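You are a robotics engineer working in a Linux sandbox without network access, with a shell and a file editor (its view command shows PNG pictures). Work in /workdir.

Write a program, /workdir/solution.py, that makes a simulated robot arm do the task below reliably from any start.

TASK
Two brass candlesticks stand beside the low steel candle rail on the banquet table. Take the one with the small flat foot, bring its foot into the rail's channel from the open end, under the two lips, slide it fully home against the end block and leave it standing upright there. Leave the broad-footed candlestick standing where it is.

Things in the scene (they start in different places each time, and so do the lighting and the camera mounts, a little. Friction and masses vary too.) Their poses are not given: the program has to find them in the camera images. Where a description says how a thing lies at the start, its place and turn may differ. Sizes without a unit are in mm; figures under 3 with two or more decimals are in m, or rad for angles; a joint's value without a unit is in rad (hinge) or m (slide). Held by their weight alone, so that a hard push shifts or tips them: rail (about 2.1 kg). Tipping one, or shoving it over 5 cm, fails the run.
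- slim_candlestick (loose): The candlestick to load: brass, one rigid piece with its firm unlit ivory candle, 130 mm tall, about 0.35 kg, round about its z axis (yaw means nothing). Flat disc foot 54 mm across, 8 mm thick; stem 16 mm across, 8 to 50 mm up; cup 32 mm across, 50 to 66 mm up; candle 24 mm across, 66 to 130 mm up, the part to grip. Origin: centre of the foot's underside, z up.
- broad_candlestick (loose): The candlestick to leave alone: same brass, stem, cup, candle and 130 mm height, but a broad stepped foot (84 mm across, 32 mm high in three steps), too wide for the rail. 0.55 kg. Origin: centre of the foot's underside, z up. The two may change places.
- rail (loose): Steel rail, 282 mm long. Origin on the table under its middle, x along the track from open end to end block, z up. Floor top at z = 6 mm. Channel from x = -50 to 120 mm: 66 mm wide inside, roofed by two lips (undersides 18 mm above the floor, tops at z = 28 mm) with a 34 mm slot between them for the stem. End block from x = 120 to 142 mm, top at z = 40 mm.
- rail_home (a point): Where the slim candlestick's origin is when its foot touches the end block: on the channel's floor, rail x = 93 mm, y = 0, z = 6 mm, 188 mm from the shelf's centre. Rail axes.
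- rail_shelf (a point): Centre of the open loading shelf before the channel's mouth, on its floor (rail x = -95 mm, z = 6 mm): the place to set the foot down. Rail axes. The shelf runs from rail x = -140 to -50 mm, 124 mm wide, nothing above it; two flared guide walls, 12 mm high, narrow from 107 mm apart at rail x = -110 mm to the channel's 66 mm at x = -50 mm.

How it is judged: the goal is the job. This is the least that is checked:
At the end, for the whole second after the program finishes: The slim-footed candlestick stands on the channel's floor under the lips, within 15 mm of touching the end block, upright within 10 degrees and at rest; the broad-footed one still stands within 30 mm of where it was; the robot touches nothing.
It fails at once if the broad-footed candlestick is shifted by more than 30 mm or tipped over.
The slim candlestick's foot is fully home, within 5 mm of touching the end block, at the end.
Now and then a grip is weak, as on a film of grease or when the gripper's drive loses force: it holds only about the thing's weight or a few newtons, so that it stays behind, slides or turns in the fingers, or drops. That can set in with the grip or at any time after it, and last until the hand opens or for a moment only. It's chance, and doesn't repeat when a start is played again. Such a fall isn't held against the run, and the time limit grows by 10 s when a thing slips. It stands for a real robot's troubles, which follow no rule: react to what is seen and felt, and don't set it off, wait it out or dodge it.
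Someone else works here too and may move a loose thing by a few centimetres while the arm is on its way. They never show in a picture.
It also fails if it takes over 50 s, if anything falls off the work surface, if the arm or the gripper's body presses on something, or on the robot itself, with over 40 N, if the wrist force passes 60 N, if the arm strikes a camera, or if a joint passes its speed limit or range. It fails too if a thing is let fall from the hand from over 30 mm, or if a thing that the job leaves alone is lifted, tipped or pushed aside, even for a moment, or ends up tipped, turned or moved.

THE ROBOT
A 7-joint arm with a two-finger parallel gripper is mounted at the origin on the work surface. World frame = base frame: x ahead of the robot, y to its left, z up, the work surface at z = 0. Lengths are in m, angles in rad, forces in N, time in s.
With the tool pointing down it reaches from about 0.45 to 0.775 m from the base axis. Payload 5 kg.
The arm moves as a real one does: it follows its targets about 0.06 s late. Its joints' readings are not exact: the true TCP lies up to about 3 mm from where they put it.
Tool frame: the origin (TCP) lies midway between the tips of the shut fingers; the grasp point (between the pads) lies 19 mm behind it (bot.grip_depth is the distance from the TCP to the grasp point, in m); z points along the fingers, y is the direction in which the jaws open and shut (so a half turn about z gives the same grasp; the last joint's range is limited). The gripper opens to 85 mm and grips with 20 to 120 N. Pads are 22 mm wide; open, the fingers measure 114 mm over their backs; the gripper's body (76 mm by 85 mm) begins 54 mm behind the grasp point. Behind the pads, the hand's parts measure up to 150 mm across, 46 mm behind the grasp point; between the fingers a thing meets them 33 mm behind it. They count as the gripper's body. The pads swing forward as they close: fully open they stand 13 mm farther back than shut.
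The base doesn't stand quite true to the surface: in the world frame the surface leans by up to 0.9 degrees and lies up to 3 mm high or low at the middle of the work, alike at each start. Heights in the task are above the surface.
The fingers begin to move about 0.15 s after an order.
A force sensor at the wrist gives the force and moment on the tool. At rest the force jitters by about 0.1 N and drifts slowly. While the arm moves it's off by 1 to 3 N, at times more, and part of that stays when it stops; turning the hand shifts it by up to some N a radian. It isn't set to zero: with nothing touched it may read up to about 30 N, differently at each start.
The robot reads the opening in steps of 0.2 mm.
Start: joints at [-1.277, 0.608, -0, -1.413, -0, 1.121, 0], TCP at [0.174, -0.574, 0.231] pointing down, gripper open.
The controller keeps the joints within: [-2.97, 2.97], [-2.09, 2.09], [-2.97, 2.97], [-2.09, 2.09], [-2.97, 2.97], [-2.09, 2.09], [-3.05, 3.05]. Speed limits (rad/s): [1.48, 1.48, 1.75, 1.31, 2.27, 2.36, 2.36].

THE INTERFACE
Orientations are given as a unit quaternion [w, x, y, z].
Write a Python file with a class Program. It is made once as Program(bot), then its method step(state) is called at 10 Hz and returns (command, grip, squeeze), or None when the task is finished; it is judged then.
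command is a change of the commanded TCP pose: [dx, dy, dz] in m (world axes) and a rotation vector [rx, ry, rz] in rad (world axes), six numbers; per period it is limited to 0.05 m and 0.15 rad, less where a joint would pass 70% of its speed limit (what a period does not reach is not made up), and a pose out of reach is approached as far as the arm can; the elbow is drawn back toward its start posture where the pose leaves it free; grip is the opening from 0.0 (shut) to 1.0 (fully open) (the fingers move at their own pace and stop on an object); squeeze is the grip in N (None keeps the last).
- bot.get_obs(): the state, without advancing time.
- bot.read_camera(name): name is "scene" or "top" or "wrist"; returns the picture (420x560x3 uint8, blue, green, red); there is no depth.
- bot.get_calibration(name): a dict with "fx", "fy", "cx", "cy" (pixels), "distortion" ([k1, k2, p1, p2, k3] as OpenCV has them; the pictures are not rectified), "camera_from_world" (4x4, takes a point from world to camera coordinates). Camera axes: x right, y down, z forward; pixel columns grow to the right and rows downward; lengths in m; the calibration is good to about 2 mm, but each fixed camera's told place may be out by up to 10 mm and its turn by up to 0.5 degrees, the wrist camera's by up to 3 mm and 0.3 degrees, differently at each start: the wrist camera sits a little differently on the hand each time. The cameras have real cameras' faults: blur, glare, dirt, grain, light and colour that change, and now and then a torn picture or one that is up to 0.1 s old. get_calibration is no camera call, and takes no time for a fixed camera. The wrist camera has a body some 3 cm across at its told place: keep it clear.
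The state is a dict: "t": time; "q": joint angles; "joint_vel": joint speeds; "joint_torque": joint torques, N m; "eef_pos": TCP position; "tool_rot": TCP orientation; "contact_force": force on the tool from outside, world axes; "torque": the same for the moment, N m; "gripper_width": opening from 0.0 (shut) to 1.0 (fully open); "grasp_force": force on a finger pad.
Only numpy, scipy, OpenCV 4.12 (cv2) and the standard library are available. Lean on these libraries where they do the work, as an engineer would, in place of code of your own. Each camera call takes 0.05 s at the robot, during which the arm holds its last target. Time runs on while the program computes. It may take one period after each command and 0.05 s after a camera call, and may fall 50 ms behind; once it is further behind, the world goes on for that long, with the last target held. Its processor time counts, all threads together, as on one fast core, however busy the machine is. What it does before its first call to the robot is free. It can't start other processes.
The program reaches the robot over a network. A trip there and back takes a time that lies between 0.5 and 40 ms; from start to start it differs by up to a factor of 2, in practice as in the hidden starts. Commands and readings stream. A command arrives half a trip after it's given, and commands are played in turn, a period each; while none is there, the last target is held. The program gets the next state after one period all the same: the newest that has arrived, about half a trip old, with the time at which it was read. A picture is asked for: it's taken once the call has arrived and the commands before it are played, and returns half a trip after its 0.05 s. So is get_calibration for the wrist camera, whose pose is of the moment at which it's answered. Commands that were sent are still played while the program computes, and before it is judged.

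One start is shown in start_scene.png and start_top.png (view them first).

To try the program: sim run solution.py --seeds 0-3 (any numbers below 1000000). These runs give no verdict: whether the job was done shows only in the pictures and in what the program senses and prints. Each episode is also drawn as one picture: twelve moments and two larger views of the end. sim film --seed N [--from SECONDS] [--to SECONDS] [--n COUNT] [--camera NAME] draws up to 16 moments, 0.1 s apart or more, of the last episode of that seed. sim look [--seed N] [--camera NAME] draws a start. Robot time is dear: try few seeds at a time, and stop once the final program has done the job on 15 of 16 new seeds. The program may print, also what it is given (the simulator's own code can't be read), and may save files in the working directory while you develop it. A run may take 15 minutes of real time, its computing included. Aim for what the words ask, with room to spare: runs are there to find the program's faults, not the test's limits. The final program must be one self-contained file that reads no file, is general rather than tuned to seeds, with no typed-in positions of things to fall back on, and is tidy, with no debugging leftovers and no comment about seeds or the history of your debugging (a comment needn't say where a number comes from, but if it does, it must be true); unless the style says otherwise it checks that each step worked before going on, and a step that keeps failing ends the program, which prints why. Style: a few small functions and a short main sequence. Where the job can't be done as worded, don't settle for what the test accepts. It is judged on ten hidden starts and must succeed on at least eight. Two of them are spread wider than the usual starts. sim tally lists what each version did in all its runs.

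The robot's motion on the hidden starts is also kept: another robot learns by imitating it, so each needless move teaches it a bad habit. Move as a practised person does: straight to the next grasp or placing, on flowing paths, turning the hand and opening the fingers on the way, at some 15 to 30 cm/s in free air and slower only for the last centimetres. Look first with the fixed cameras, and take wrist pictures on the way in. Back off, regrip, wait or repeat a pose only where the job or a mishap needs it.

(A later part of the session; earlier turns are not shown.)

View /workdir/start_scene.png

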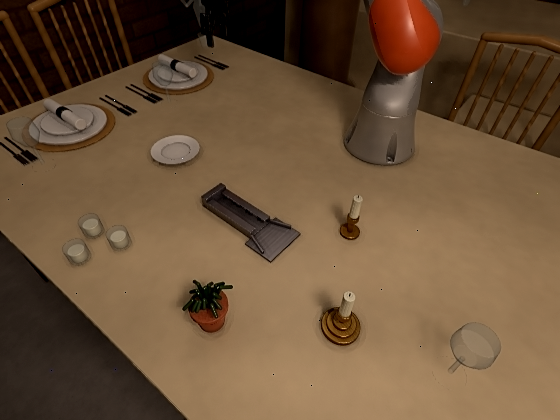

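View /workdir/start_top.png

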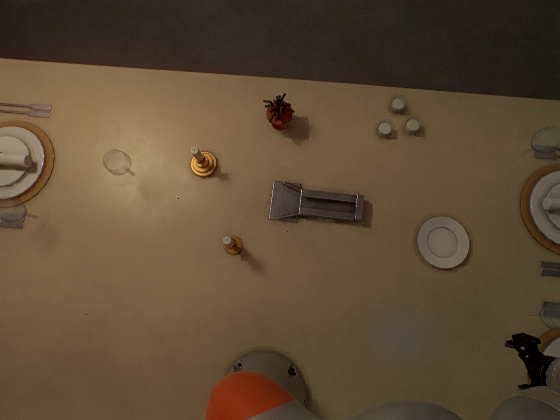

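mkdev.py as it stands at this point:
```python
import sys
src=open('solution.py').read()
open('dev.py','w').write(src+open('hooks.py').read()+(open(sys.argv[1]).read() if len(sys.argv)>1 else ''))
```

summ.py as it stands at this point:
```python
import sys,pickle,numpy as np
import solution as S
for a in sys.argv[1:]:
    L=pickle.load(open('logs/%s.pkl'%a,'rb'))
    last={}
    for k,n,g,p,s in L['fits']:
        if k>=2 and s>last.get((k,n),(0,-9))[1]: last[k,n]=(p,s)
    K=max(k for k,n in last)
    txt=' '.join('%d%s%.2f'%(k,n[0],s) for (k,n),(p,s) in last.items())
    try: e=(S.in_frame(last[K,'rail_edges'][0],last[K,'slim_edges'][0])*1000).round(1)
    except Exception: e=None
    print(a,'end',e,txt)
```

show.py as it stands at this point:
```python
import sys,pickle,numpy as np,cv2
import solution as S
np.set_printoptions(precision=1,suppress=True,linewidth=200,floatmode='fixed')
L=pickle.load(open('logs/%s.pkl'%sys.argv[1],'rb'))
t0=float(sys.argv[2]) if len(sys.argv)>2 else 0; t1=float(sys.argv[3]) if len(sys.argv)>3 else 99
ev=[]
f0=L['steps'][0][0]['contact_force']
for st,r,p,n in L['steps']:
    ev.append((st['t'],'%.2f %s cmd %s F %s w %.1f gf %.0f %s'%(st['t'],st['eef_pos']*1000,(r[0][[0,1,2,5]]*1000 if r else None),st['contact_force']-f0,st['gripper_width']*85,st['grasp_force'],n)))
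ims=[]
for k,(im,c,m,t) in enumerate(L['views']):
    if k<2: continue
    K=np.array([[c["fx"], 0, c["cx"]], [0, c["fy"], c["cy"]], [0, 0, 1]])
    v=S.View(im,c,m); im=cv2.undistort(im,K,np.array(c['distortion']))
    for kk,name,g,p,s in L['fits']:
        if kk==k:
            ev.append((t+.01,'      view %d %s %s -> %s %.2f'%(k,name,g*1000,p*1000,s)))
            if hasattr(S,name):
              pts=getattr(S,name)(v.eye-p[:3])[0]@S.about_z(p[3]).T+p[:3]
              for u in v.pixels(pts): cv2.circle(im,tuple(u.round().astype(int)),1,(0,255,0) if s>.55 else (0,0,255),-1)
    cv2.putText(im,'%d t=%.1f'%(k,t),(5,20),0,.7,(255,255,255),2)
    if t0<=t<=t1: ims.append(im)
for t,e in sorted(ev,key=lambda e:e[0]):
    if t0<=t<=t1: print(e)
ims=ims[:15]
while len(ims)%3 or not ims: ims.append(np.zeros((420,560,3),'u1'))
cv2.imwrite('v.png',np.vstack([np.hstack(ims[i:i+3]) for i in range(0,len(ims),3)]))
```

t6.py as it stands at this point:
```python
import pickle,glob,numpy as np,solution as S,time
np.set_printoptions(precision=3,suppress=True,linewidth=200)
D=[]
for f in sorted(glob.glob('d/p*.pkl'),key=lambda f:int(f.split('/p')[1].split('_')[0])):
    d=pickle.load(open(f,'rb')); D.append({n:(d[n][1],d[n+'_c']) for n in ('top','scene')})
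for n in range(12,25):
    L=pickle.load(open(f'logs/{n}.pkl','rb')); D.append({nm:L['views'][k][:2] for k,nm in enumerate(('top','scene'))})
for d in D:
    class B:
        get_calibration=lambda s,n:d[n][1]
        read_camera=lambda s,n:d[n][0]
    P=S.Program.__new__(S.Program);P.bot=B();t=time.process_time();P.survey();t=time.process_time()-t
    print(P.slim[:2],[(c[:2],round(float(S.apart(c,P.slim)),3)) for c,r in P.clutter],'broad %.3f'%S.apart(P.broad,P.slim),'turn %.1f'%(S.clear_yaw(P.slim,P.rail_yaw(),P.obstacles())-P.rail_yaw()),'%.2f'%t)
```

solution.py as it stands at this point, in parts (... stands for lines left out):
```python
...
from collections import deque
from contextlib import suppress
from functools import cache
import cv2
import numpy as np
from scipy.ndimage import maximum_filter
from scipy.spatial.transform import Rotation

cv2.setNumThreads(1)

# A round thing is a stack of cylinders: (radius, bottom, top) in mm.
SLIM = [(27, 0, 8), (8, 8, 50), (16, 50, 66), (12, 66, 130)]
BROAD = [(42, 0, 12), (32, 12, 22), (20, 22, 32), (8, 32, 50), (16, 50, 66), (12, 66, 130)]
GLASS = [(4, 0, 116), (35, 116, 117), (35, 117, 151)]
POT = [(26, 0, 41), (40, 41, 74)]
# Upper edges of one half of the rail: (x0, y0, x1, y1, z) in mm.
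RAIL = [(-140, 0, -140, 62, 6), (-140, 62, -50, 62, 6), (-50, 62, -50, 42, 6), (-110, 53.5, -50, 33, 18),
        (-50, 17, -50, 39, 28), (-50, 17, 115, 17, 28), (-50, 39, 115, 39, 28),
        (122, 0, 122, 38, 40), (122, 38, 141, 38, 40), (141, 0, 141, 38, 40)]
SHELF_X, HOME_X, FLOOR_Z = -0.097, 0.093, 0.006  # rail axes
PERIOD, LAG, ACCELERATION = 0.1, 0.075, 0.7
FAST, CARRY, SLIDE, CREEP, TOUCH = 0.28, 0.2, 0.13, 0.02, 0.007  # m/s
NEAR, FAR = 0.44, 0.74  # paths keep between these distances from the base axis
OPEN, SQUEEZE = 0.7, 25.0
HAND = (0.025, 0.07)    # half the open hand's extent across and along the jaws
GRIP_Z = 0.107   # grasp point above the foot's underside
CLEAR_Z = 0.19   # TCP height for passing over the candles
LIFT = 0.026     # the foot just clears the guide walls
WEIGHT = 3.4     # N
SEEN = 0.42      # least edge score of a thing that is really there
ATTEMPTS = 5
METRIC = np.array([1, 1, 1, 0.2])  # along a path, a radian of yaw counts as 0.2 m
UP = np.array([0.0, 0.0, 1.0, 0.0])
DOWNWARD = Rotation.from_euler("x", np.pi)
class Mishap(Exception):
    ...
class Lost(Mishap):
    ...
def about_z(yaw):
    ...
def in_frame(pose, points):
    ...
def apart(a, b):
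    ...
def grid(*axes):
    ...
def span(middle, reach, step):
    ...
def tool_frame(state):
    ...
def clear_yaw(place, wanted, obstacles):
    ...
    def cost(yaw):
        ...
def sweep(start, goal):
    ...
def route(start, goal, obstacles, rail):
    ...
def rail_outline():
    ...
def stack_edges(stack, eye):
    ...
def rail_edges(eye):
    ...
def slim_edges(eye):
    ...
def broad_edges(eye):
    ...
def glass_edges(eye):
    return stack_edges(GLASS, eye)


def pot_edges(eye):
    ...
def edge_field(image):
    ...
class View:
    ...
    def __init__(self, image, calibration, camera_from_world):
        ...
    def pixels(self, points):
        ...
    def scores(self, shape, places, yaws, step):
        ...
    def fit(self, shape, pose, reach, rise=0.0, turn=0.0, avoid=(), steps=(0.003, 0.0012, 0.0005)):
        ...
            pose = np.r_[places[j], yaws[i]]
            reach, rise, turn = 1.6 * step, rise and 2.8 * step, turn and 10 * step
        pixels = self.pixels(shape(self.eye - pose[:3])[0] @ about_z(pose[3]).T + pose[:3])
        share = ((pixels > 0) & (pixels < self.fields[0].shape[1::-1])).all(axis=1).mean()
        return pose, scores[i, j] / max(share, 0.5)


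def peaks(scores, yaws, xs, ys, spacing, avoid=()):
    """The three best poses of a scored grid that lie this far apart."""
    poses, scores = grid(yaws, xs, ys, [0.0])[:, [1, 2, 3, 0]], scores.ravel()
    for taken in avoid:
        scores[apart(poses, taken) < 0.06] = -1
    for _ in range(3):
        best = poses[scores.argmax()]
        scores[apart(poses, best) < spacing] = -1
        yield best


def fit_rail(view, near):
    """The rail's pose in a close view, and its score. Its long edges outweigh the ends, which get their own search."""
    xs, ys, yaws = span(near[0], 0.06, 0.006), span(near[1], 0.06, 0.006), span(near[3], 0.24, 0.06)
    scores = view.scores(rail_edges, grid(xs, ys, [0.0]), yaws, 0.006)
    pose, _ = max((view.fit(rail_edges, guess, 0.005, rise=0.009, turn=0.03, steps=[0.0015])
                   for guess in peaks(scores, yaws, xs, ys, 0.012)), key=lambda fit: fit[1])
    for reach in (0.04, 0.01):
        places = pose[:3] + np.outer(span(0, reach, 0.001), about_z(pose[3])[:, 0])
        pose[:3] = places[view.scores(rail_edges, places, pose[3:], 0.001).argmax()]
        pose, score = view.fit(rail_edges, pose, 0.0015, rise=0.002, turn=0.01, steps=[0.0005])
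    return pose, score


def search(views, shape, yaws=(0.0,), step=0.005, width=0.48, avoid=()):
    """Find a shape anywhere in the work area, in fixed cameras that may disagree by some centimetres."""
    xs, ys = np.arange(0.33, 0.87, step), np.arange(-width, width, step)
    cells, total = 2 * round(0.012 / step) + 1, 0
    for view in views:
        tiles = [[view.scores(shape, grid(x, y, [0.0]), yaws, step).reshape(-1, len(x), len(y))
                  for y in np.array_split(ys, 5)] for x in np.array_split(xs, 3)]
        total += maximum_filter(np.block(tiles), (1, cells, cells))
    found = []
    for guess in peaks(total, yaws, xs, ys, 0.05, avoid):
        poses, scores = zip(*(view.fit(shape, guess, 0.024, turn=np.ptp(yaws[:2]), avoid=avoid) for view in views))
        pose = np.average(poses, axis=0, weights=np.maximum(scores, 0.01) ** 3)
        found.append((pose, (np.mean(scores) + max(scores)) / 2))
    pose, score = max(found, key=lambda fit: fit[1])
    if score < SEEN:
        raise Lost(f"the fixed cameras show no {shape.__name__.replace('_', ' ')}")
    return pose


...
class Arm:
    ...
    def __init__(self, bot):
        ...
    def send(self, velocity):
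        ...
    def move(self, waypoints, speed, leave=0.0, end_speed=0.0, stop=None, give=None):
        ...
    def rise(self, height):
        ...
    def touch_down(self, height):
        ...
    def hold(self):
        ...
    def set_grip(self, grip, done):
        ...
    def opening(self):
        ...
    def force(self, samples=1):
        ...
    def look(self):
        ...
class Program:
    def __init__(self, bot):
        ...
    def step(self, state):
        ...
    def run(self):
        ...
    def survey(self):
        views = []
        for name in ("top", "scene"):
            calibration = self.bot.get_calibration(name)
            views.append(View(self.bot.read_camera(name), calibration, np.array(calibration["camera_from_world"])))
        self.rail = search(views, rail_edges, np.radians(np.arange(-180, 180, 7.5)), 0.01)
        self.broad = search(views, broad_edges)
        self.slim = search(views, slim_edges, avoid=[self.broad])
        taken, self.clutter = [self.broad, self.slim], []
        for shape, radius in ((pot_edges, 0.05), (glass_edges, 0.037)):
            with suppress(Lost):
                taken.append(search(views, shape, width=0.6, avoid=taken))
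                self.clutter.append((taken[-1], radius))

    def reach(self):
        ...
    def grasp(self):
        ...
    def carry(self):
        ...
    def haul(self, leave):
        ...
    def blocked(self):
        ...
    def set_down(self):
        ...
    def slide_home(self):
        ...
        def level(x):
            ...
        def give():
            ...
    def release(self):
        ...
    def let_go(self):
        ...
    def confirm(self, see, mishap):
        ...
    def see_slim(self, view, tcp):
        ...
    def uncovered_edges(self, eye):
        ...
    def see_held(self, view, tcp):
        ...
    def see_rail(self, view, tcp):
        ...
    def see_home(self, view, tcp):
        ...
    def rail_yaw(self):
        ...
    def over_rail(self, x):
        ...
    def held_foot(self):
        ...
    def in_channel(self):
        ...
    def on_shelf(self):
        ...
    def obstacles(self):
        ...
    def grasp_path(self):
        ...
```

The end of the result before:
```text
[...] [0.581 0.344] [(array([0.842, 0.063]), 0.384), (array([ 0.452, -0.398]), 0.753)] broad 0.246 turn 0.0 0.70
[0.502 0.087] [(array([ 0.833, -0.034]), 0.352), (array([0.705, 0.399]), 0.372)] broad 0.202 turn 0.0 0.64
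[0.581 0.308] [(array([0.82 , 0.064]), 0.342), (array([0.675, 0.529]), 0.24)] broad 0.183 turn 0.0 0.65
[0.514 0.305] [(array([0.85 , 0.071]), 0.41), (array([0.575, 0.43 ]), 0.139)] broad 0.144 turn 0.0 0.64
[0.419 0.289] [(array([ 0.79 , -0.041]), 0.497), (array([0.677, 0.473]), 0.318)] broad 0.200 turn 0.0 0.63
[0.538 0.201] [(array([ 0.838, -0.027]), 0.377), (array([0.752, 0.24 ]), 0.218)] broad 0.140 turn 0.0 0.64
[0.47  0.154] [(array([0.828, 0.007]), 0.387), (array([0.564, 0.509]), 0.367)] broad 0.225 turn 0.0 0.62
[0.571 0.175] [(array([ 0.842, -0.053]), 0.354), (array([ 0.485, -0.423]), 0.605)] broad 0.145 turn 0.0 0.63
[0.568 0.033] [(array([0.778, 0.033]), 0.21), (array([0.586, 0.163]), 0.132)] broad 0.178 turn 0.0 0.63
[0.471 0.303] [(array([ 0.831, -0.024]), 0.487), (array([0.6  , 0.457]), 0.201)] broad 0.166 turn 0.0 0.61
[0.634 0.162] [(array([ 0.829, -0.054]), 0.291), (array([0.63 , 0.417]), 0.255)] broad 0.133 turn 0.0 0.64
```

```bash
cd /workdir; export OMP_NUM_THREADS=1 OPENBLAS_NUM_THREADS=1; cat > t7.py <<'E'
import pickle,glob,numpy as np,solution as S,time,sys
from solution import *
np.set_printoptions(precision=2,suppress=True,linewidth=200)
D=[]
for f in sorted(glob.glob('d/p*.pkl'),key=lambda f:int(f.split('/p')[1].split('_')[0])):
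    d=pickle.load(open(f,'rb')); D.append([View(d[n][1],d[n+'_c'],d[n+'_c']['camera_from_world']) for n in ('top','scene')])
for n in [12,13,14,15,16,18,19,20,21,22,23,24]:
    L=pickle.load(open(f'logs/{n}.pkl','rb')); D.append([View(*L['views'][k][:3]) for k in (0,1)])
def outline(G):
  def e(eye):
    p,t=stack_edges(G,eye); keep=~((p[:,2]>G[-1][2]/1000-.001)&(p[:,:2]@eye[:2]>0.01*np.linalg.norm(eye[:2]))); return p[keep],t[keep]
  return e
full=lambda G:(lambda eye:stack_edges(G,eye))
G=lambda r,a,b:[(4,0,a-1),(r,a-1,a),(r,a,b)]
xs,ys=np.arange(.28,.87,.005),np.arange(-.6,.6,.005)
for name,shape in (('117',full(G(35,117,151))),('102',full(G(35,102,140))),('o102',outline(G(35,102,140))),('o108',outline(G(35,108,145)))):
  res=[]
  for views in D:
    total=sum(maximum_filter(np.block([[v.scores(shape,grid(x,y,[0.]),[0.],.005).reshape(-1,len(x),len(y)) for y in np.array_split(ys,5)] for x in np.array_split(xs,3)]),(1,5,5)) for v in views)
    c=[]
    for _ in range(3):
      for g in peaks(total,[0.],xs,ys,.05):
        f=[v.fit(shape,g,.024) for v in views]; c.append((g,f[0][1],f[1][1]))
    tr=[x for x in c if x[0][1]>.39 and .5<x[0][0]<.76]; fa=[x for x in c if not(x[0][1]>.39 and .5<x[0][0]<.76)]
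    t=max(tr,key=lambda x:x[1]+x[2]) if tr else (None,0,0); f=max(fa,key=lambda x:x[1]+x[2])
    res.append((t[1],t[2],f[1],f[2],*f[0][:2]))
  res=np.array(res);print(name,'wins',(res[:,:2].sum(1)>res[:,2:4].sum(1)).sum(),len(res),'margin',np.sort(res[:,:2].sum(1)-res[:,2:4].sum(1))[:6])
  if name=='o102':print(res)
E
python3 t7.py
```

```text
117 wins 21 24 margin [-0.25 -0.23 -0.21  0.    0.    0.04]
102 wins 20 24 margin [-0.29 -0.21 -0.18 -0.02  0.1   0.11]
o102 wins 21 24 margin [-0.23 -0.2  -0.1   0.11  0.14  0.24]
[[ 0.92  0.64  0.73  0.31  0.48  0.17]
 [ 0.81  1.05  1.32  0.28  0.41  0.19]
 [ 0.81  1.    0.8   0.47  0.43  0.19]
 [ 1.09  0.85  0.93  0.32  0.48  0.1 ]
 [ 0.65  0.77  1.13  0.4   0.49  0.16]
 [ 0.98  0.72  0.92  0.28  0.55  0.29]
 [ 0.44  0.83  0.68  0.36  0.62  0.18]
 [ 1.08  0.97  1.13  0.33  0.41  0.2 ]
 [ 0.64  0.73  1.23  0.36  0.53  0.22]
 [ 0.35  1.11  0.81  0.4   0.59  0.2 ]
 [ 0.83  0.93  1.1   0.28  0.45  0.1 ]
 [ 0.58  0.82  0.41  0.58  0.86  0.11]
 [ 0.69  0.98  0.75  0.42  0.45  0.17]
 [ 0.89  0.55  0.85  0.16  0.6   0.24]
 [ 0.68  0.73  1.01  0.25  0.46  0.1 ]
 [ 0.88  0.94  0.86  0.27  0.57  0.24]
 [ 0.48  0.8   0.87  0.3   0.46  0.11]
 [ 0.99  1.07  1.2   0.27  0.56  0.19]
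 [ 0.7   0.85  0.81  0.4   0.64  0.18]
 [ 1.    0.86  0.84  0.29  0.76 -0.02]
 [ 0.81  0.76  0.91  0.29  0.6   0.27]
 [ 0.59  0.61  1.14  0.26  0.6   0.18]
 [ 0.98  0.83  0.83  0.21  0.59  0.21]
 [ 0.95  0.93  1.07  0.29  0.5   0.16]]
o108 wins 21 24 margin [-0.18 -0.16 -0.08  0.06  0.08  0.23]
```

```bash
cd /workdir; export OMP_NUM_THREADS=1 OPENBLAS_NUM_THREADS=1; python3 - <<'E'
s=open('solution.py').read()
def rep(a,b):
    global s
    assert s.count(a)==1,(s.count(a),a)
    s=s.replace(a,b)
rep("[(4, 0, 116), (35, 116, 117), (35, 117, 151)]","[(4, 0, 107), (35, 107, 108), (35, 108, 145)]")
rep('''    return stack_edges(GLASS, eye)
''','''    """The wine glass's outline; the near half of its rim hardly shows."""
    points, tangents = stack_edges(GLASS, eye)
    shown = (points[:, 2] < 0.144) | (points[:, :2] @ eye[:2] < 0.01 * np.linalg.norm(eye[:2]))
    return points[shown], tangents[shown]
''')
rep("spacing, avoid=())","count, spacing, avoid=())")
rep("The three best poses","The best poses")
rep("    for _ in range(3):\n        best","    for _ in range(count):\n        best")
rep("peaks(scores, yaws, xs, ys, 0.012)","peaks(scores, yaws, xs, ys, 3, 0.012)")
rep("peaks(total, yaws, xs, ys, 0.05, avoid)","peaks(total, yaws, xs, ys, 5, 0.05, avoid)")
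rep("found.append((pose, (np.mean(scores) + max(scores)) / 2))","found.append((pose, np.sqrt(np.maximum(scores, 0.1).prod())))")
rep("np.arange(0.33, 0.87, step)","np.arange(0.28, 0.87, step)")
rep("    if score < SEEN:\n        raise Lost(f","    if score < 0.7 * SEEN:  # the arm may hide it from one camera\n        raise Lost(f")
open('solution.py','w').write(s)
t=open('t6.py').read()
t=t.replace("for d in D:","for n in (24,25,26,27):\n    L=pickle.load(open(f'logs/{n}.pkl','rb')); D.append({nm:L['views'][k+9][:2] for k,nm in enumerate(('top','scene'))})\nfor d in D:").replace("print(P.slim[:2],","print(P.rail,P.slim[:2],")
open('t6.py','w').write(t)
E
python3 t6.py | sed 's/array//g'
```

```text
[ 0.582 -0.213  0.    -1.955] [0.599 0.192] [(([ 0.848, -0.017]), 0.326), (([0.544, 0.494]), 0.307)] broad 0.122 turn 0.0 0.85
[ 0.473 -0.049  0.    -1.217] [0.548 0.289] [(([0.817, 0.052]), 0.359), (([0.664, 0.488]), 0.23)] broad 0.137 turn 0.0 0.86
[ 0.625 -0.116  0.    -1.895] [0.518 0.159] [(([0.848, 0.014]), 0.361), (([0.669, 0.493]), 0.367)] broad 0.118 turn 0.0 0.79
[ 0.443 -0.141  0.    -1.488] [0.526 0.232] [(([ 0.834, -0.025]), 0.401), (([0.622, 0.478]), 0.264)] broad 0.103 turn 0.2 0.76
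[ 0.637 -0.035  0.    -1.906] [0.598 0.167] [(([0.836, 0.042]), 0.268), (([0.639, 0.489]), 0.324)] broad 0.111 turn 0.0 0.82
[ 0.644 -0.224  0.    -1.743] [0.537 0.252] [(([ 0.795, -0.001]), 0.362), (([0.703, 0.476]), 0.278)] broad 0.101 turn 0.4 0.82
[ 0.546 -0.067  0.    -1.664] [0.492 0.211] [(([0.852, 0.   ]), 0.417), (([0.703, 0.477]), 0.34)] broad 0.166 turn 0.0 0.79
[ 0.512 -0.205  0.    -1.791] [0.666 0.232] [(([ 0.812, -0.009]), 0.282), (([0.623, 0.444]), 0.216)] broad 0.251 turn 0.0 0.79
[ 0.571 -0.153  0.    -1.348] [0.479 0.191] [(([0.832, 0.081]), 0.369), (([0.627, 0.452]), 0.3)] broad 0.114 turn 0.0 0.72
[ 0.632 -0.163  0.    -1.357] [0.591 0.127] [(([0.806, 0.032]), 0.235), (([0.686, 0.473]), 0.359)] broad 0.108 turn 0.4 0.77
[ 0.531 -0.226  0.    -1.853] [0.644 0.249] [(([ 0.813, -0.029]), 0.325), (([0.641, 0.501]), 0.252)] broad 0.203 turn 0.0 0.81
[ 0.502 -0.197  0.    -1.941] [0.514 0.305] [(([0.85 , 0.071]), 0.41), (([0.572, 0.432]), 0.139)] broad 0.144 turn 0.0 0.78
[ 0.563 -0.195  0.    -1.772] [0.653 0.182] [(([0.845, 0.012]), 0.256), (([0.644, 0.528]), 0.346)] broad 0.212 turn 0.0 0.79
[ 0.564 -0.085  0.    -1.275] [0.37  0.293] [(([0.827, 0.009]), 0.538), (([0.621, 0.443]), 0.292)] broad 0.278 turn 0.0 0.79
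[ 0.598 -0.153  0.    -1.824] [0.581 0.344] [(([0.842, 0.063]), 0.384), (([0.581, 0.436]), 0.092)] broad 0.246 turn -0.9 0.79
[ 0.524 -0.131  0.    -1.933] [0.502 0.087] [(([ 0.833, -0.034]), 0.352), (([0.703, 0.401]), 0.373)] broad 0.202 turn 0.0 0.75
[ 0.472 -0.086  0.    -1.681] [0.581 0.308] [(([0.82 , 0.064]), 0.342), (([0.673, 0.533]), 0.243)] broad 0.183 turn 0.0 0.82
[ 0.502 -0.197  0.    -1.941] [0.514 0.305] [(([0.85 , 0.071]), 0.41), (([0.572, 0.431]), 0.139)] broad 0.144 turn 0.0 0.83
[ 0.532 -0.135  0.    -1.673] [0.419 0.289] [(([ 0.79 , -0.041]), 0.497), (([0.676, 0.476]), 0.319)] broad 0.200 turn 0.0 0.80
[ 0.641 -0.13   0.    -1.907] [0.538 0.201] [(([ 0.838, -0.027]), 0.377), (([0.656, 0.51 ]), 0.33)] broad 0.140 turn 0.0 0.84
[ 0.525 -0.069  0.    -1.886] [0.47  0.154] [(([0.828, 0.007]), 0.387), (([0.563, 0.512]), 0.369)] broad 0.225 turn 0.0 0.80
[ 0.563 -0.175  0.    -1.922] [0.571 0.175] [(([ 0.842, -0.053]), 0.354), (([0.656, 0.49 ]), 0.326)] broad 0.145 turn 0.0 0.73
[ 0.504 -0.205  0.    -1.552] [0.568 0.033] [(([0.778, 0.033]), 0.21), (([0.58 , 0.448]), 0.416)] broad 0.178 turn 0.0 0.72
[ 0.56  -0.192  0.    -1.454] [0.471 0.303] [(([ 0.831, -0.024]), 0.487), (([0.599, 0.46 ]), 0.202)] broad 0.166 turn 0.0 0.76
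[ 0.583 -0.066  0.    -1.883] [0.634 0.162] [(([ 0.829, -0.054]), 0.291), (([0.629, 0.419]), 0.257)] broad 0.133 turn 0.0 0.75
[ 0.583 -0.063  0.    -1.882] [0.61  0.038] [(([ 0.829, -0.048]), 0.236), (([0.628, 0.419]), 0.382)] broad 0.199 turn 0.0 0.77
[ 0.583 -0.061  0.    -1.881] [0.605 0.025] [(([ 0.832, -0.044]), 0.237), (([0.628, 0.419]), 0.395)] broad 0.208 turn 0.0 0.86
[ 0.583 -0.063  0.    -1.882] [0.611 0.038] [(([ 0.83 , -0.048]), 0.235), (([0.628, 0.419]), 0.381)] broad 0.199 turn 0.0 0.80
[ 0.547 -0.068  0.    -1.657] [ 0.826 -0.019] [(([ 0.364, -0.065]), 0.464), (([0.704, 0.477]), 0.511)] broad 0.286 turn 0.0 0.76
```

```bash
cd /workdir; export OMP_NUM_THREADS=1 OPENBLAS_NUM_THREADS=1; python3 - <<'E'
s=open('solution.py').read()
def rep(a,b):
    global s
    assert s.count(a)==1,(s.count(a),a)
    s=s.replace(a,b)
rep("found.append((pose, np.sqrt(np.maximum(scores, 0.1).prod())))","found.append((pose, (np.mean(scores) + favour(scores)) / 2))")
rep("    if score < 0.7 * SEEN:  # the arm may hide it from one camera\n","    if score < SEEN:\n")
rep('''width=0.48, avoid=()):
    """Find a shape anywhere in the work area, in fixed cameras that may disagree by some centimetres."""''','''width=0.48, avoid=(), favour=max):
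    """Find a shape anywhere in the work area, in fixed cameras that may disagree by some centimetres.

    `favour` is max if one camera's word is enough, min if both must see it.
    """''')
rep("width=0.6, avoid=taken)","width=0.6, avoid=taken, favour=min)")
open('solution.py','w').write(s)
E
python3 t6.py | sed 's/array//g' | cut -c30-; awk 'length>120' solution.py; python3 mkdev.py; sim run dev.py --seeds 12,5,11 | grep -v drawn; sim tally | tail -1;  python3 summ.py 28 29 30
```

```text
 [0.599 0.192] [(([ 0.848, -0.017]), 0.326), (([0.544, 0.494]), 0.307)] broad 0.122 turn 0.0 0.72
 [0.548 0.289] [(([0.817, 0.052]), 0.359), (([0.664, 0.488]), 0.23)] broad 0.137 turn 0.0 0.78
 [0.518 0.159] [(([0.848, 0.014]), 0.361), (([0.669, 0.493]), 0.367)] broad 0.118 turn 0.0 0.75
 [0.526 0.232] [(([ 0.834, -0.025]), 0.401), (([0.622, 0.478]), 0.264)] broad 0.103 turn 0.2 0.76
 [0.598 0.167] [(([0.836, 0.042]), 0.268), (([0.639, 0.489]), 0.324)] broad 0.111 turn 0.0 0.78
 [0.537 0.252] [(([ 0.795, -0.001]), 0.362), (([0.703, 0.476]), 0.278)] broad 0.101 turn 0.4 0.80
 [0.492 0.211] [(([0.852, 0.   ]), 0.417), (([0.703, 0.477]), 0.34)] broad 0.166 turn 0.0 0.77
 [0.666 0.232] [(([ 0.812, -0.009]), 0.282), (([0.623, 0.444]), 0.216)] broad 0.251 turn 0.0 0.83
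 [0.479 0.191] [(([0.832, 0.081]), 0.369), (([0.627, 0.452]), 0.3)] broad 0.114 turn 0.0 0.83
 [0.591 0.127] [(([0.806, 0.032]), 0.235), (([0.686, 0.473]), 0.359)] broad 0.108 turn 0.4 0.77
 [0.644 0.249] [(([ 0.813, -0.029]), 0.325), (([0.641, 0.501]), 0.252)] broad 0.203 turn 0.0 0.79
 [0.514 0.305] [(([0.85 , 0.071]), 0.41), (([0.572, 0.432]), 0.139)] broad 0.144 turn 0.0 0.78
 [0.653 0.182] [(([0.845, 0.012]), 0.256), (([0.644, 0.528]), 0.346)] broad 0.212 turn 0.0 0.80
 [0.37  0.293] [(([0.827, 0.009]), 0.538), (([0.621, 0.443]), 0.292)] broad 0.278 turn 0.0 0.74
 [0.581 0.344] [(([0.842, 0.063]), 0.384), (([0.581, 0.436]), 0.092)] broad 0.246 turn -0.9 0.72
 [0.502 0.087] [(([ 0.833, -0.034]), 0.352), (([0.703, 0.401]), 0.373)] broad 0.202 turn 0.0 0.75
 [0.581 0.308] [(([0.82 , 0.064]), 0.342), (([0.673, 0.533]), 0.243)] broad 0.183 turn 0.0 0.75
 [0.514 0.305] [(([0.85 , 0.071]), 0.41), (([0.572, 0.431]), 0.139)] broad 0.144 turn 0.0 0.77
 [0.419 0.289] [(([ 0.79 , -0.041]), 0.497), (([0.676, 0.476]), 0.319)] broad 0.200 turn 0.0 0.79
 [0.538 0.201] [(([ 0.838, -0.027]), 0.377), (([0.656, 0.51 ]), 0.33)] broad 0.140 turn 0.0 0.75
 [0.47  0.154] [(([0.828, 0.007]), 0.387), (([0.563, 0.512]), 0.369)] broad 0.225 turn 0.0 0.76
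 [0.571 0.175] [(([ 0.842, -0.053]), 0.354), (([0.656, 0.49 ]), 0.326)] broad 0.145 turn 0.0 0.77
 [0.568 0.033] [(([0.778, 0.033]), 0.21), (([0.58 , 0.448]), 0.416)] broad 0.178 turn 0.0 0.76
 [0.471 0.303] [(([ 0.831, -0.024]), 0.487), (([0.599, 0.46 ]), 0.202)] broad 0.166 turn 0.0 0.77
 [0.634 0.162] [(([ 0.829, -0.054]), 0.291), (([0.629, 0.419]), 0.257)] broad 0.133 turn 0.0 0.74
 [0.61  0.038] [(([ 0.829, -0.048]), 0.236), (([0.628, 0.419]), 0.382)] broad 0.199 turn 0.0 0.75
 [0.605 0.025] [(([ 0.832, -0.044]), 0.237), (([0.628, 0.419]), 0.395)] broad 0.208 turn 0.0 0.78
 [0.611 0.038] [(([ 0.83 , -0.048]), 0.235), (([0.628, 0.419]), 0.381)] broad 0.199 turn 0.0 0.75
 [0.554 0.03 ] [(([0.857, 0.001]), 0.304), (([0.704, 0.477]), 0.472)] broad 0.211 turn 0.0 0.72
seed 12: ran (15.17 s, 0.68 s of it while the program computed)
  peaks (forces smoothed over 0.04 s; joint_speed as a share of its limit): {'wrist_N': 7.11, 'joint_speed': 0.52}
  printed:
    The candlestick is home.
    log 28
seed 5: ran (14.47 s, 0.66 s of it while the program computed)
  peaks (forces smoothed over 0.04 s; joint_speed as a share of its limit): {'wrist_N': 13.4, 'joint_speed': 0.41}
  printed:
    The candlestick is home.
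    log 29
seed 11: ran (17.25 s, 0.74 s of it while the program computed)
  peaks (forces smoothed over 0.04 s; joint_speed as a share of its limit): {'wrist_N': 23.43, 'joint_speed': 0.41}
  printed:
    At 7.1 s, the candlestick slipped in the fingers.
    The candlestick is home.
    log 30
3 run
The program as it stands hasn't run.
28 end [94.7  1.6  4.2] 2b0.80 2s0.86 3b0.02 3s0.92 4b0.00 4s1.02 5b0.00 5s1.12 6s1.12 7s1.00 7r1.29 8s1.02 8r1.09 9r1.06 10r1.00 10b0.00 10s0.99
29 end [95.1 -0.9  4.6] 2b0.95 2s1.00 3b0.99 3s0.87 4b0.91 4s0.96 5b0.91 5s0.82 6s0.84 7s0.88 7r1.23 8s0.98 8r0.87 9r0.91 10r1.01 10b0.00 10s0.87
30 end [94.2  1.2  3.2] 2b0.77 2s0.83 3b0.78 3s0.84 4b0.57 4s0.84 5b0.57 5s1.10 6s0.91 7s0.98 8s0.99 9s1.00 10b0.60 10s0.83 11b0.57 11s0.85 12b0.59 12s1.10 13s1.06 14s1.06 14r1.43 15s1.03 15r1.18 16r1.28 17r1.12 17b0.00 17s0.95
```

```bash
cd /workdir; sim tally | tail -2; python3 show.py 28 4 8.2 | grep -v -e rail_e -e broad | cut -c1-130
```

View /workdir/v.png

```text
version 14, dev.py: 3 runs, on seeds 5,11-12; peak wrist force 23 N, highest fall 0 mm, largest shift of a thing to be left alone 0 mm
The program as it stands hasn't run.
4.03 [530.7 177.4 197.9] cmd [ 8.2 26.7 -1.2  3.7] F [0.1 1.4 0.7] w 59.5 gf 0 reach/move cpu0
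4.12 [538.9 204.1 196.7] cmd [ 8.1 26.8 -1.2  3.7] F [-0.6  0.7 -0.5] w 59.5 gf 0 reach/move cpu0
4.22 [547.0 230.9 195.5] cmd [ 8.0 26.8 -1.3  3.8] F [-1.1  0.9 -0.2] w 59.5 gf 0 reach/move cpu0
      view 2 slim_edges [580.7 344.1   0.0   0.0] -> [575.4 349.2  -6.8   0.0] 0.86
4.33 [555.1 257.7 194.2] cmd [  5.8  22.2  -1.0 -20.2] F [-0.3  1.7 -1.0] w 59.5 gf 0 reach/move cpu56
4.50 [562.4 282.5 192.9] cmd [  3.7  17.9  -0.8 -45.0] F [-1.1 -3.5  0.1] w 59.5 gf 0 reach/move cpu0
4.60 [567.3 303.2 192.1] cmd [  2.7  15.5  -5.3 -54.3] F [-0.6  1.0  0.2] w 59.5 gf 0 reach/move cpu1
4.70 [570.6 320.5 189.7] cmd [  2.1  12.4 -11.1 -43.2] F [0.3 0.5 0.7] w 59.5 gf 0 reach/move cpu0
4.80 [573.1 335.0 182.3] cmd [  1.2   7.1 -13.2 -24.6] F [-0.8  0.6  0.0] w 59.5 gf 0 reach/move cpu0
4.90 [574.7 345.4 170.3] cmd [  0.3   1.5 -12.1  -5.4] F [-0.8  1.5  0.1] w 59.5 gf 0 reach/move cpu0
      view 3 slim_edges [575.4 349.2  -6.8   0.0] -> [575.9 345.7  -4.8   0.0] 0.92
5.00 [575.5 350.4 157.4] cmd [  0.1  -2.4 -14.8  -0.7] F [ 0.0  0.8 -0.2] w 59.5 gf 0 reach/move cpu51
5.17 [575.9 350.4 144.4] cmd [  0.0  -1.1 -15.0  -0.7] F [-1.0  1.8  2.4] w 59.5 gf 0 reach/move cpu0
5.27 [575.9 348.3 129.6] cmd [  0.0  -0.8 -15.0  -0.5] F [0.2 0.4 0.4] w 59.5 gf 0 reach/move cpu0
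5.37 [575.9 347.3 114.5] cmd [  0.0  -0.6 -12.1  -0.4] F [-0.6  0.5 -0.3] w 59.5 gf 0 reach/move cpu0
5.47 [575.8 346.5 100.5] cmd [ 0.0 -0.4 -7.8 -0.3] F [-1.2 -0.1 -0.3] w 59.5 gf 0 reach/move cpu0
5.57 [575.8 345.9  90.0] cmd [ 0.0 -0.0 -0.9 -0.2] F [-0.8  0.6 -0.6] w 59.5 gf 0 reach/move cpu0
      view 4 slim_edges [575.9 345.7  -4.8   0.0] -> [575.9 345.7  -1.2   0.0] 1.02
5.67 [575.7 345.6  84.6] cmd [ 0.0  0.0  0.0 -0.2] F [-0.5  0.2 -1.6] w 59.5 gf 0 grasp/set_grip/hold cpu46
5.84 [575.9 345.7  84.3] cmd [ 0.0  0.0  0.0 -0.1] F [-0.4  0.4 -0.1] w 59.5 gf 0 grasp/set_grip/hold cpu0
5.94 [575.9 345.7  84.3] cmd [ 0.0  0.0  0.0 -0.1] F [-0.3  0.5 -0.5] w 56.0 gf 0 grasp/set_grip/hold cpu0
6.04 [575.9 345.7  84.3] cmd [ 0.0  0.0  0.0 -0.1] F [-0.6  0.5 -0.3] w 41.3 gf 0 grasp/set_grip/hold cpu0
6.14 [575.9 345.7  84.3] cmd [ 0.0  0.0  0.0 -0.1] F [-0.4  0.5 -0.3] w 26.4 gf 0 grasp/set_grip/hold cpu0
      view 5 slim_edges [575.9 345.7  -1.2   0.0] -> [575.9 345.2  -0.2   0.0] 1.12
6.24 [576.0 345.7  84.4] cmd [ 0.0  0.0  7.0 -0.0] F [-0.6  0.4  2.2] w 23.3 gf 26 carry/move cpu45
6.41 [575.6 345.5  86.6] cmd [ 0.0  0.0 10.0 -0.0] F [-0.2 -0.1 -6.4] w 23.3 gf 25 carry/move cpu0
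6.51 [575.7 345.6  94.7] cmd [ 0.0  0.0  5.5 -0.0] F [-0.9 -0.5 -5.1] w 23.3 gf 25 carry/move cpu0
      view 6 slim_edges [575.8 345.2  19.4   0.0] -> [575.8 345.2  19.4   0.0] 1.12
6.61 [575.9 345.7 103.3] cmd [ 0.7 -6.1  4.8 16.2] F [ 0.3  0.9 -3.8] w 23.3 gf 25 carry/haul/move cpu32
6.78 [575.8 343.5 108.3] cmd [  1.3 -11.8   2.0  30.1] F [-0.9  1.4 -4.2] w 23.3 gf 25 carry/haul/move cpu0
6.88 [576.9 335.4 112.2] cmd [  2.0 -17.4  -1.4  41.6] F [-0.5  1.9 -3.6] w 23.3 gf 25 carry/haul/move cpu0
6.97 [578.6 321.5 113.0] cmd [  2.0 -18.0  -0.7  40.7] F [ 0.4  2.3 -3.8] w 23.3 gf 25 carry/haul/move cpu0
7.08 [580.6 303.6 111.7] cmd [  2.1 -18.1  -0.4  40.0] F [ 0.6  0.6 -4.4] w 23.3 gf 25 carry/haul/move cpu0
7.17 [582.6 285.4 111.1] cmd [  2.1 -18.2  -0.2  39.4] F [-1.7  0.4 -4.4] w 23.3 gf 25 carry/haul/move cpu0
7.28 [584.7 267.3 110.8] cmd [  2.1 -18.3  -0.2  38.9] F [-1.3 -0.1 -4.6] w 23.3 gf 25 carry/haul/move cpu0
7.38 [586.8 249.0 110.6] cmd [  2.1 -18.3  -0.1  38.5] F [-0.4  0.4 -3.6] w 23.3 gf 25 carry/haul/move cpu0
7.47 [588.8 230.7 110.4] cmd [  2.1 -18.4  -0.1  38.2] F [-0.1  0.8 -3.4] w 23.3 gf 25 carry/haul/move cpu0
7.58 [590.9 212.4 110.4] cmd [  2.1 -18.4  -0.0  38.1] F [ 0.4  0.5 -3.6] w 23.3 gf 25 carry/haul/move cpu0
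7.67 [593.0 194.1 110.3] cmd [  2.1 -18.4  -0.0  38.1] F [-0.1  0.0 -4.4] w 23.3 gf 25 carry/haul/move cpu0
7.78 [595.1 175.7 110.3] cmd [  2.1 -18.4  -0.0  38.3] F [ 0.3  0.5 -4.3] w 23.3 gf 25 carry/haul/move cpu1
7.88 [597.2 157.3 110.3] cmd [  2.1 -18.3  -0.0  38.6] F [ 0.8  0.2 -5.0] w 23.3 gf 25 carry/haul/move cpu0
7.97 [599.2 139.0 110.3] cmd [  2.1 -18.3  -0.0  39.2] F [-0.7  0.5 -4.1] w 23.3 gf 25 carry/haul/move cpu0
8.07 [601.4 120.7 110.3] cmd [  2.1 -18.2  -0.0  40.0] F [-0.9  0.9 -4.7] w 23.3 gf 25 carry/haul/move cpu0
8.18 [603.4 102.4 110.3] cmd [  2.1 -18.1  -0.0  41.1] F [ 0.2  0.7 -5.4] w 23.3 gf 25 carry/haul/move cpu0
```

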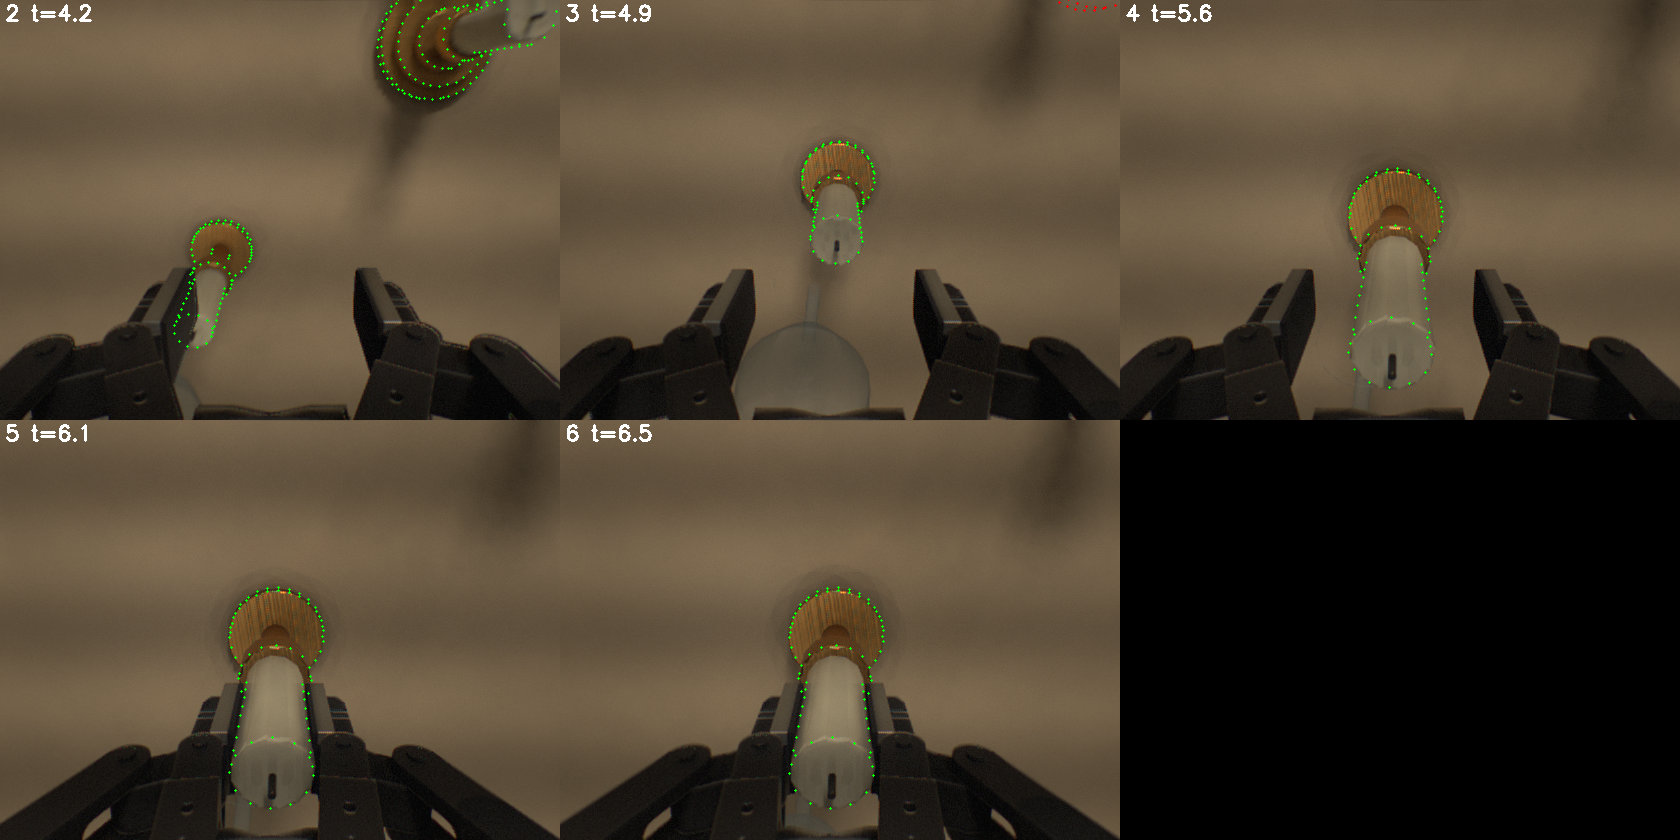

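```bash
cd /workdir; sim run solution.py --seeds 200-207 | grep -v -e printed -e drawn; sim tally | tail -1
```

```text
seed 200: ran (15.11 s, 0.69 s of it while the program computed)
  peaks (forces smoothed over 0.04 s; joint_speed as a share of its limit): {'wrist_N': 14.83, 'joint_speed': 0.49}
    At 6.3 s, the candlestick slipped in the fingers.
    The candlestick is home.
seed 201: ran (13.62 s, 0.74 s of it while the program computed)
  peaks (forces smoothed over 0.04 s; joint_speed as a share of its limit): {'wrist_N': 7.67, 'joint_speed': 0.42}
    The candlestick is home.
seed 202: ran (13.11 s, 0.68 s of it while the program computed)
  peaks (forces smoothed over 0.04 s; joint_speed as a share of its limit): {'wrist_N': 7.92, 'joint_speed': 0.51}
    The candlestick is home.
seed 203: ran (13.93 s, 0.68 s of it while the program computed)
  peaks (forces smoothed over 0.04 s; joint_speed as a share of its limit): {'wrist_N': 7.97, 'joint_speed': 0.43}; upsets: ['slim_candlestick was moved 23 mm at 4.3 s']
    The candlestick is home.
seed 204: ran (13.96 s, 0.67 s of it while the program computed)
  peaks (forces smoothed over 0.04 s; joint_speed as a share of its limit): {'wrist_N': 11.74, 'joint_speed': 0.47}
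    The candlestick is home.
seed 205: ran (13.25 s, 0.6 s of it while the program computed)
  peaks (forces smoothed over 0.04 s; joint_speed as a share of its limit): {'wrist_N': 14.93, 'joint_speed': 0.45}; upsets: ['slim_candlestick was moved 21 mm at 3.5 s']
    The candlestick is home.
seed 206: ran (13.41 s, 0.68 s of it while the program computed)
  peaks (forces smoothed over 0.04 s; joint_speed as a share of its limit): {'wrist_N': 11.27, 'joint_speed': 0.49}; upsets: ['slim_candlestick was moved 22 mm at 4.4 s']
    The candlestick is home.
seed 207: ran (12.86 s, 0.62 s of it while the program computed)
  peaks (forces smoothed over 0.04 s; joint_speed as a share of its limit): {'wrist_N': 23.19, 'joint_speed': 0.43}; upsets: ['slim_candlestick was moved 16 mm at 3.4 s']
    The candlestick is home.
8 run
version 15, solution.py as it stands: 8 runs, on seeds 200-207; peak wrist force 23 N, highest fall 0 mm, largest shift of a thing to be left alone 0 mm
```

```bash
cd /workdir; sim run solution.py --seeds 208-215 | grep -v -e printed -e drawn; sim tally | tail -1; python3 - <<'E'
import cv2,glob,numpy as np
T=[]
for s in range(200,216):
    im=cv2.imread(glob.glob(f'pics/film_*_{s}.png')[-1])
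    a=im[780:1020,150:450]; b=np.vstack([im[70:190,90:270],im[520:640,990:1170]])
    t=np.hstack([a,b]); cv2.putText(t,str(s),(5,20),0,.7,(0,255,255),2);T.append(t)
cv2.imwrite('v.png',np.vstack([np.hstack(T[i:i+4]) for i in range(0,16,4)]))
E
grep -n -i -e seed -e "open(" -e pickle solution.py; wc -l solution.py
```

View /workdir/v.png

```text
seed 208: ran (13.38 s, 0.66 s of it while the program computed)
  peaks (forces smoothed over 0.04 s; joint_speed as a share of its limit): {'wrist_N': 20.27, 'joint_speed': 0.41}
    The candlestick is home.
seed 209: ran (12.95 s, 0.64 s of it while the program computed)
  peaks (forces smoothed over 0.04 s; joint_speed as a share of its limit): {'wrist_N': 8.99, 'joint_speed': 0.54}
    The candlestick is home.
seed 210: ran (16.43 s, 0.68 s of it while the program computed)
  peaks (forces smoothed over 0.04 s; joint_speed as a share of its limit): {'wrist_N': 15.26, 'joint_speed': 0.42}; upsets: ['slim_candlestick was moved 23 mm at 4.0 s']
    At 7.0 s, the candlestick slipped in the fingers.
    The candlestick is home.
seed 211: ran (14.64 s, 0.72 s of it while the program computed)
  peaks (forces smoothed over 0.04 s; joint_speed as a share of its limit): {'wrist_N': 18.77, 'joint_speed': 0.39}; upsets: ['slim_candlestick was moved 22 mm at 4.5 s']
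    The candlestick is home.
seed 212: ran (14.39 s, 0.57 s of it while the program computed)
  peaks (forces smoothed over 0.04 s; joint_speed as a share of its limit): {'wrist_N': 18.07, 'joint_speed': 0.43}
    The candlestick is home.
seed 213: ran (13.32 s, 0.83 s of it while the program computed)
  peaks (forces smoothed over 0.04 s; joint_speed as a share of its limit): {'wrist_N': 8.25, 'joint_speed': 0.41}
    The candlestick is home.
seed 214: ran (14.49 s, 0.63 s of it while the program computed)
  peaks (forces smoothed over 0.04 s; joint_speed as a share of its limit): {'wrist_N': 25.78, 'joint_speed': 0.49}; upsets: ['slim_candlestick was moved 24 mm at 4.3 s']
    The candlestick is home.
seed 215: ran (14.22 s, 0.76 s of it while the program computed)
  peaks (forces smoothed over 0.04 s; joint_speed as a share of its limit): {'wrist_N': 18.17, 'joint_speed': 0.36}; upsets: ['slim_candlestick was moved 25 mm at 3.5 s']
    The candlestick is home.
8 run
version 15, solution.py as it stands: 16 runs, on seeds 200-215; peak wrist force 26 N, highest fall 0 mm, largest shift of a thing to be left alone 0 mm
623 solution.py
```

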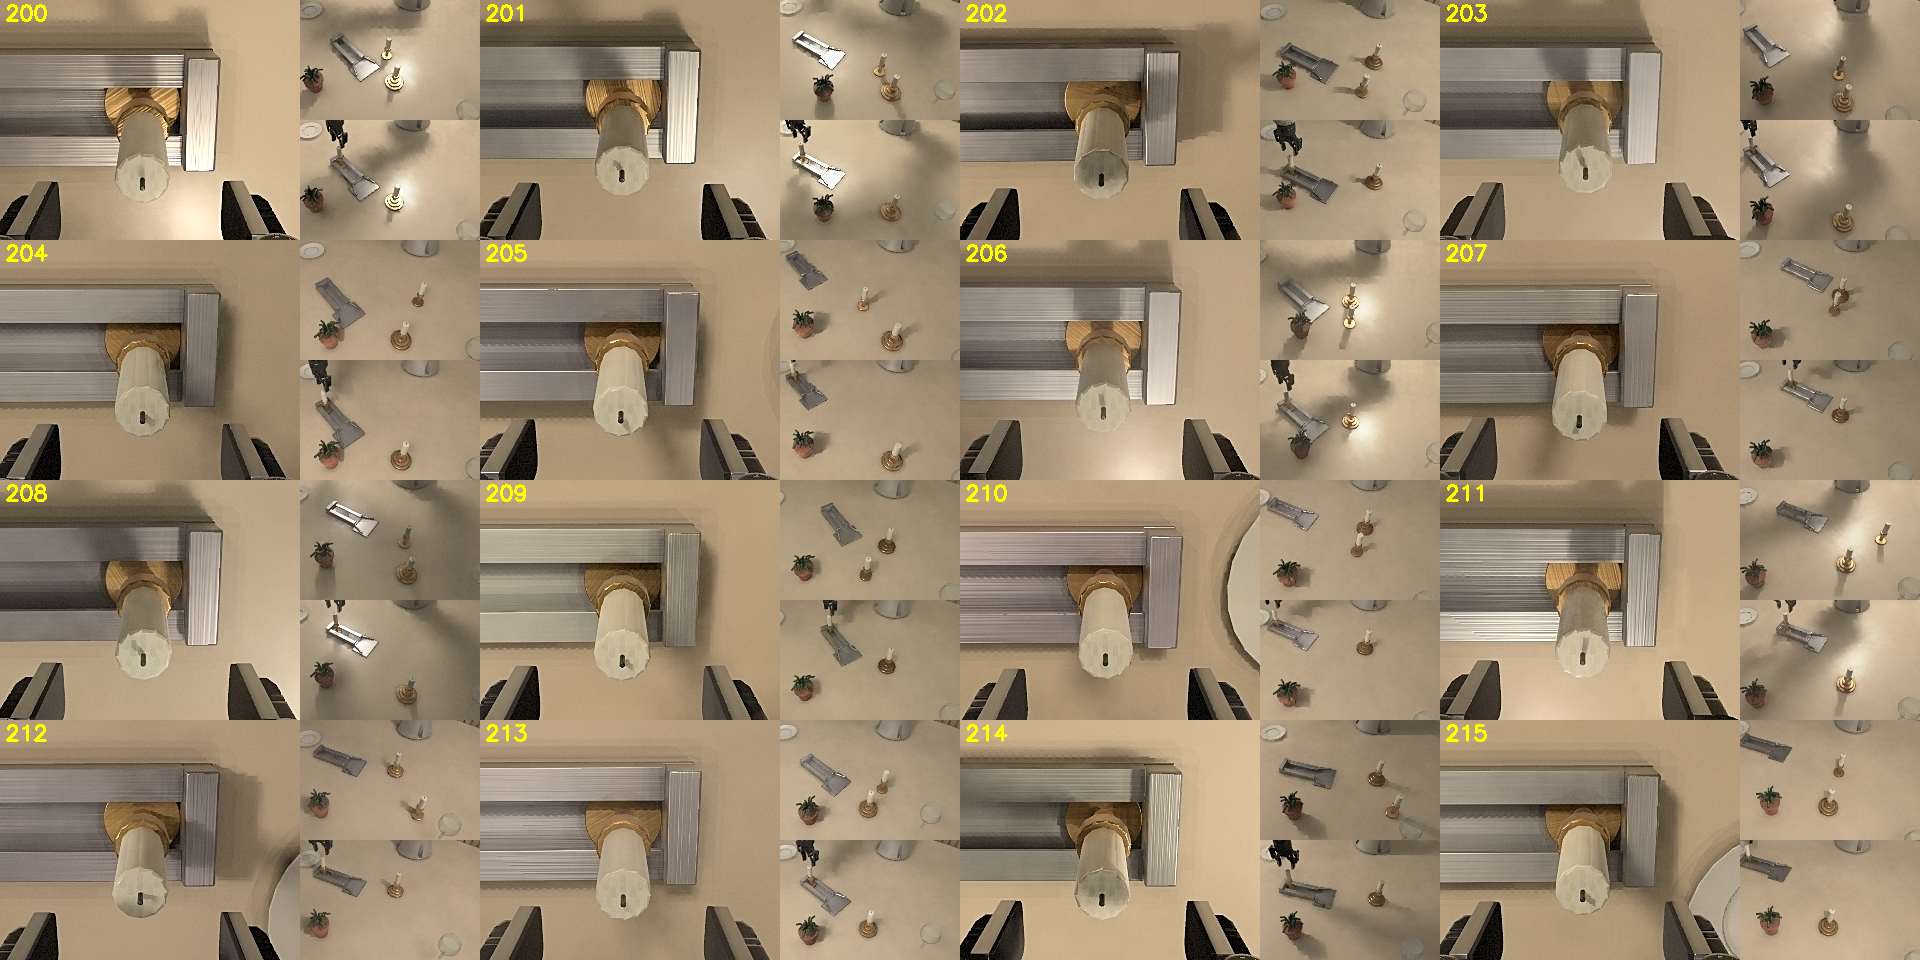

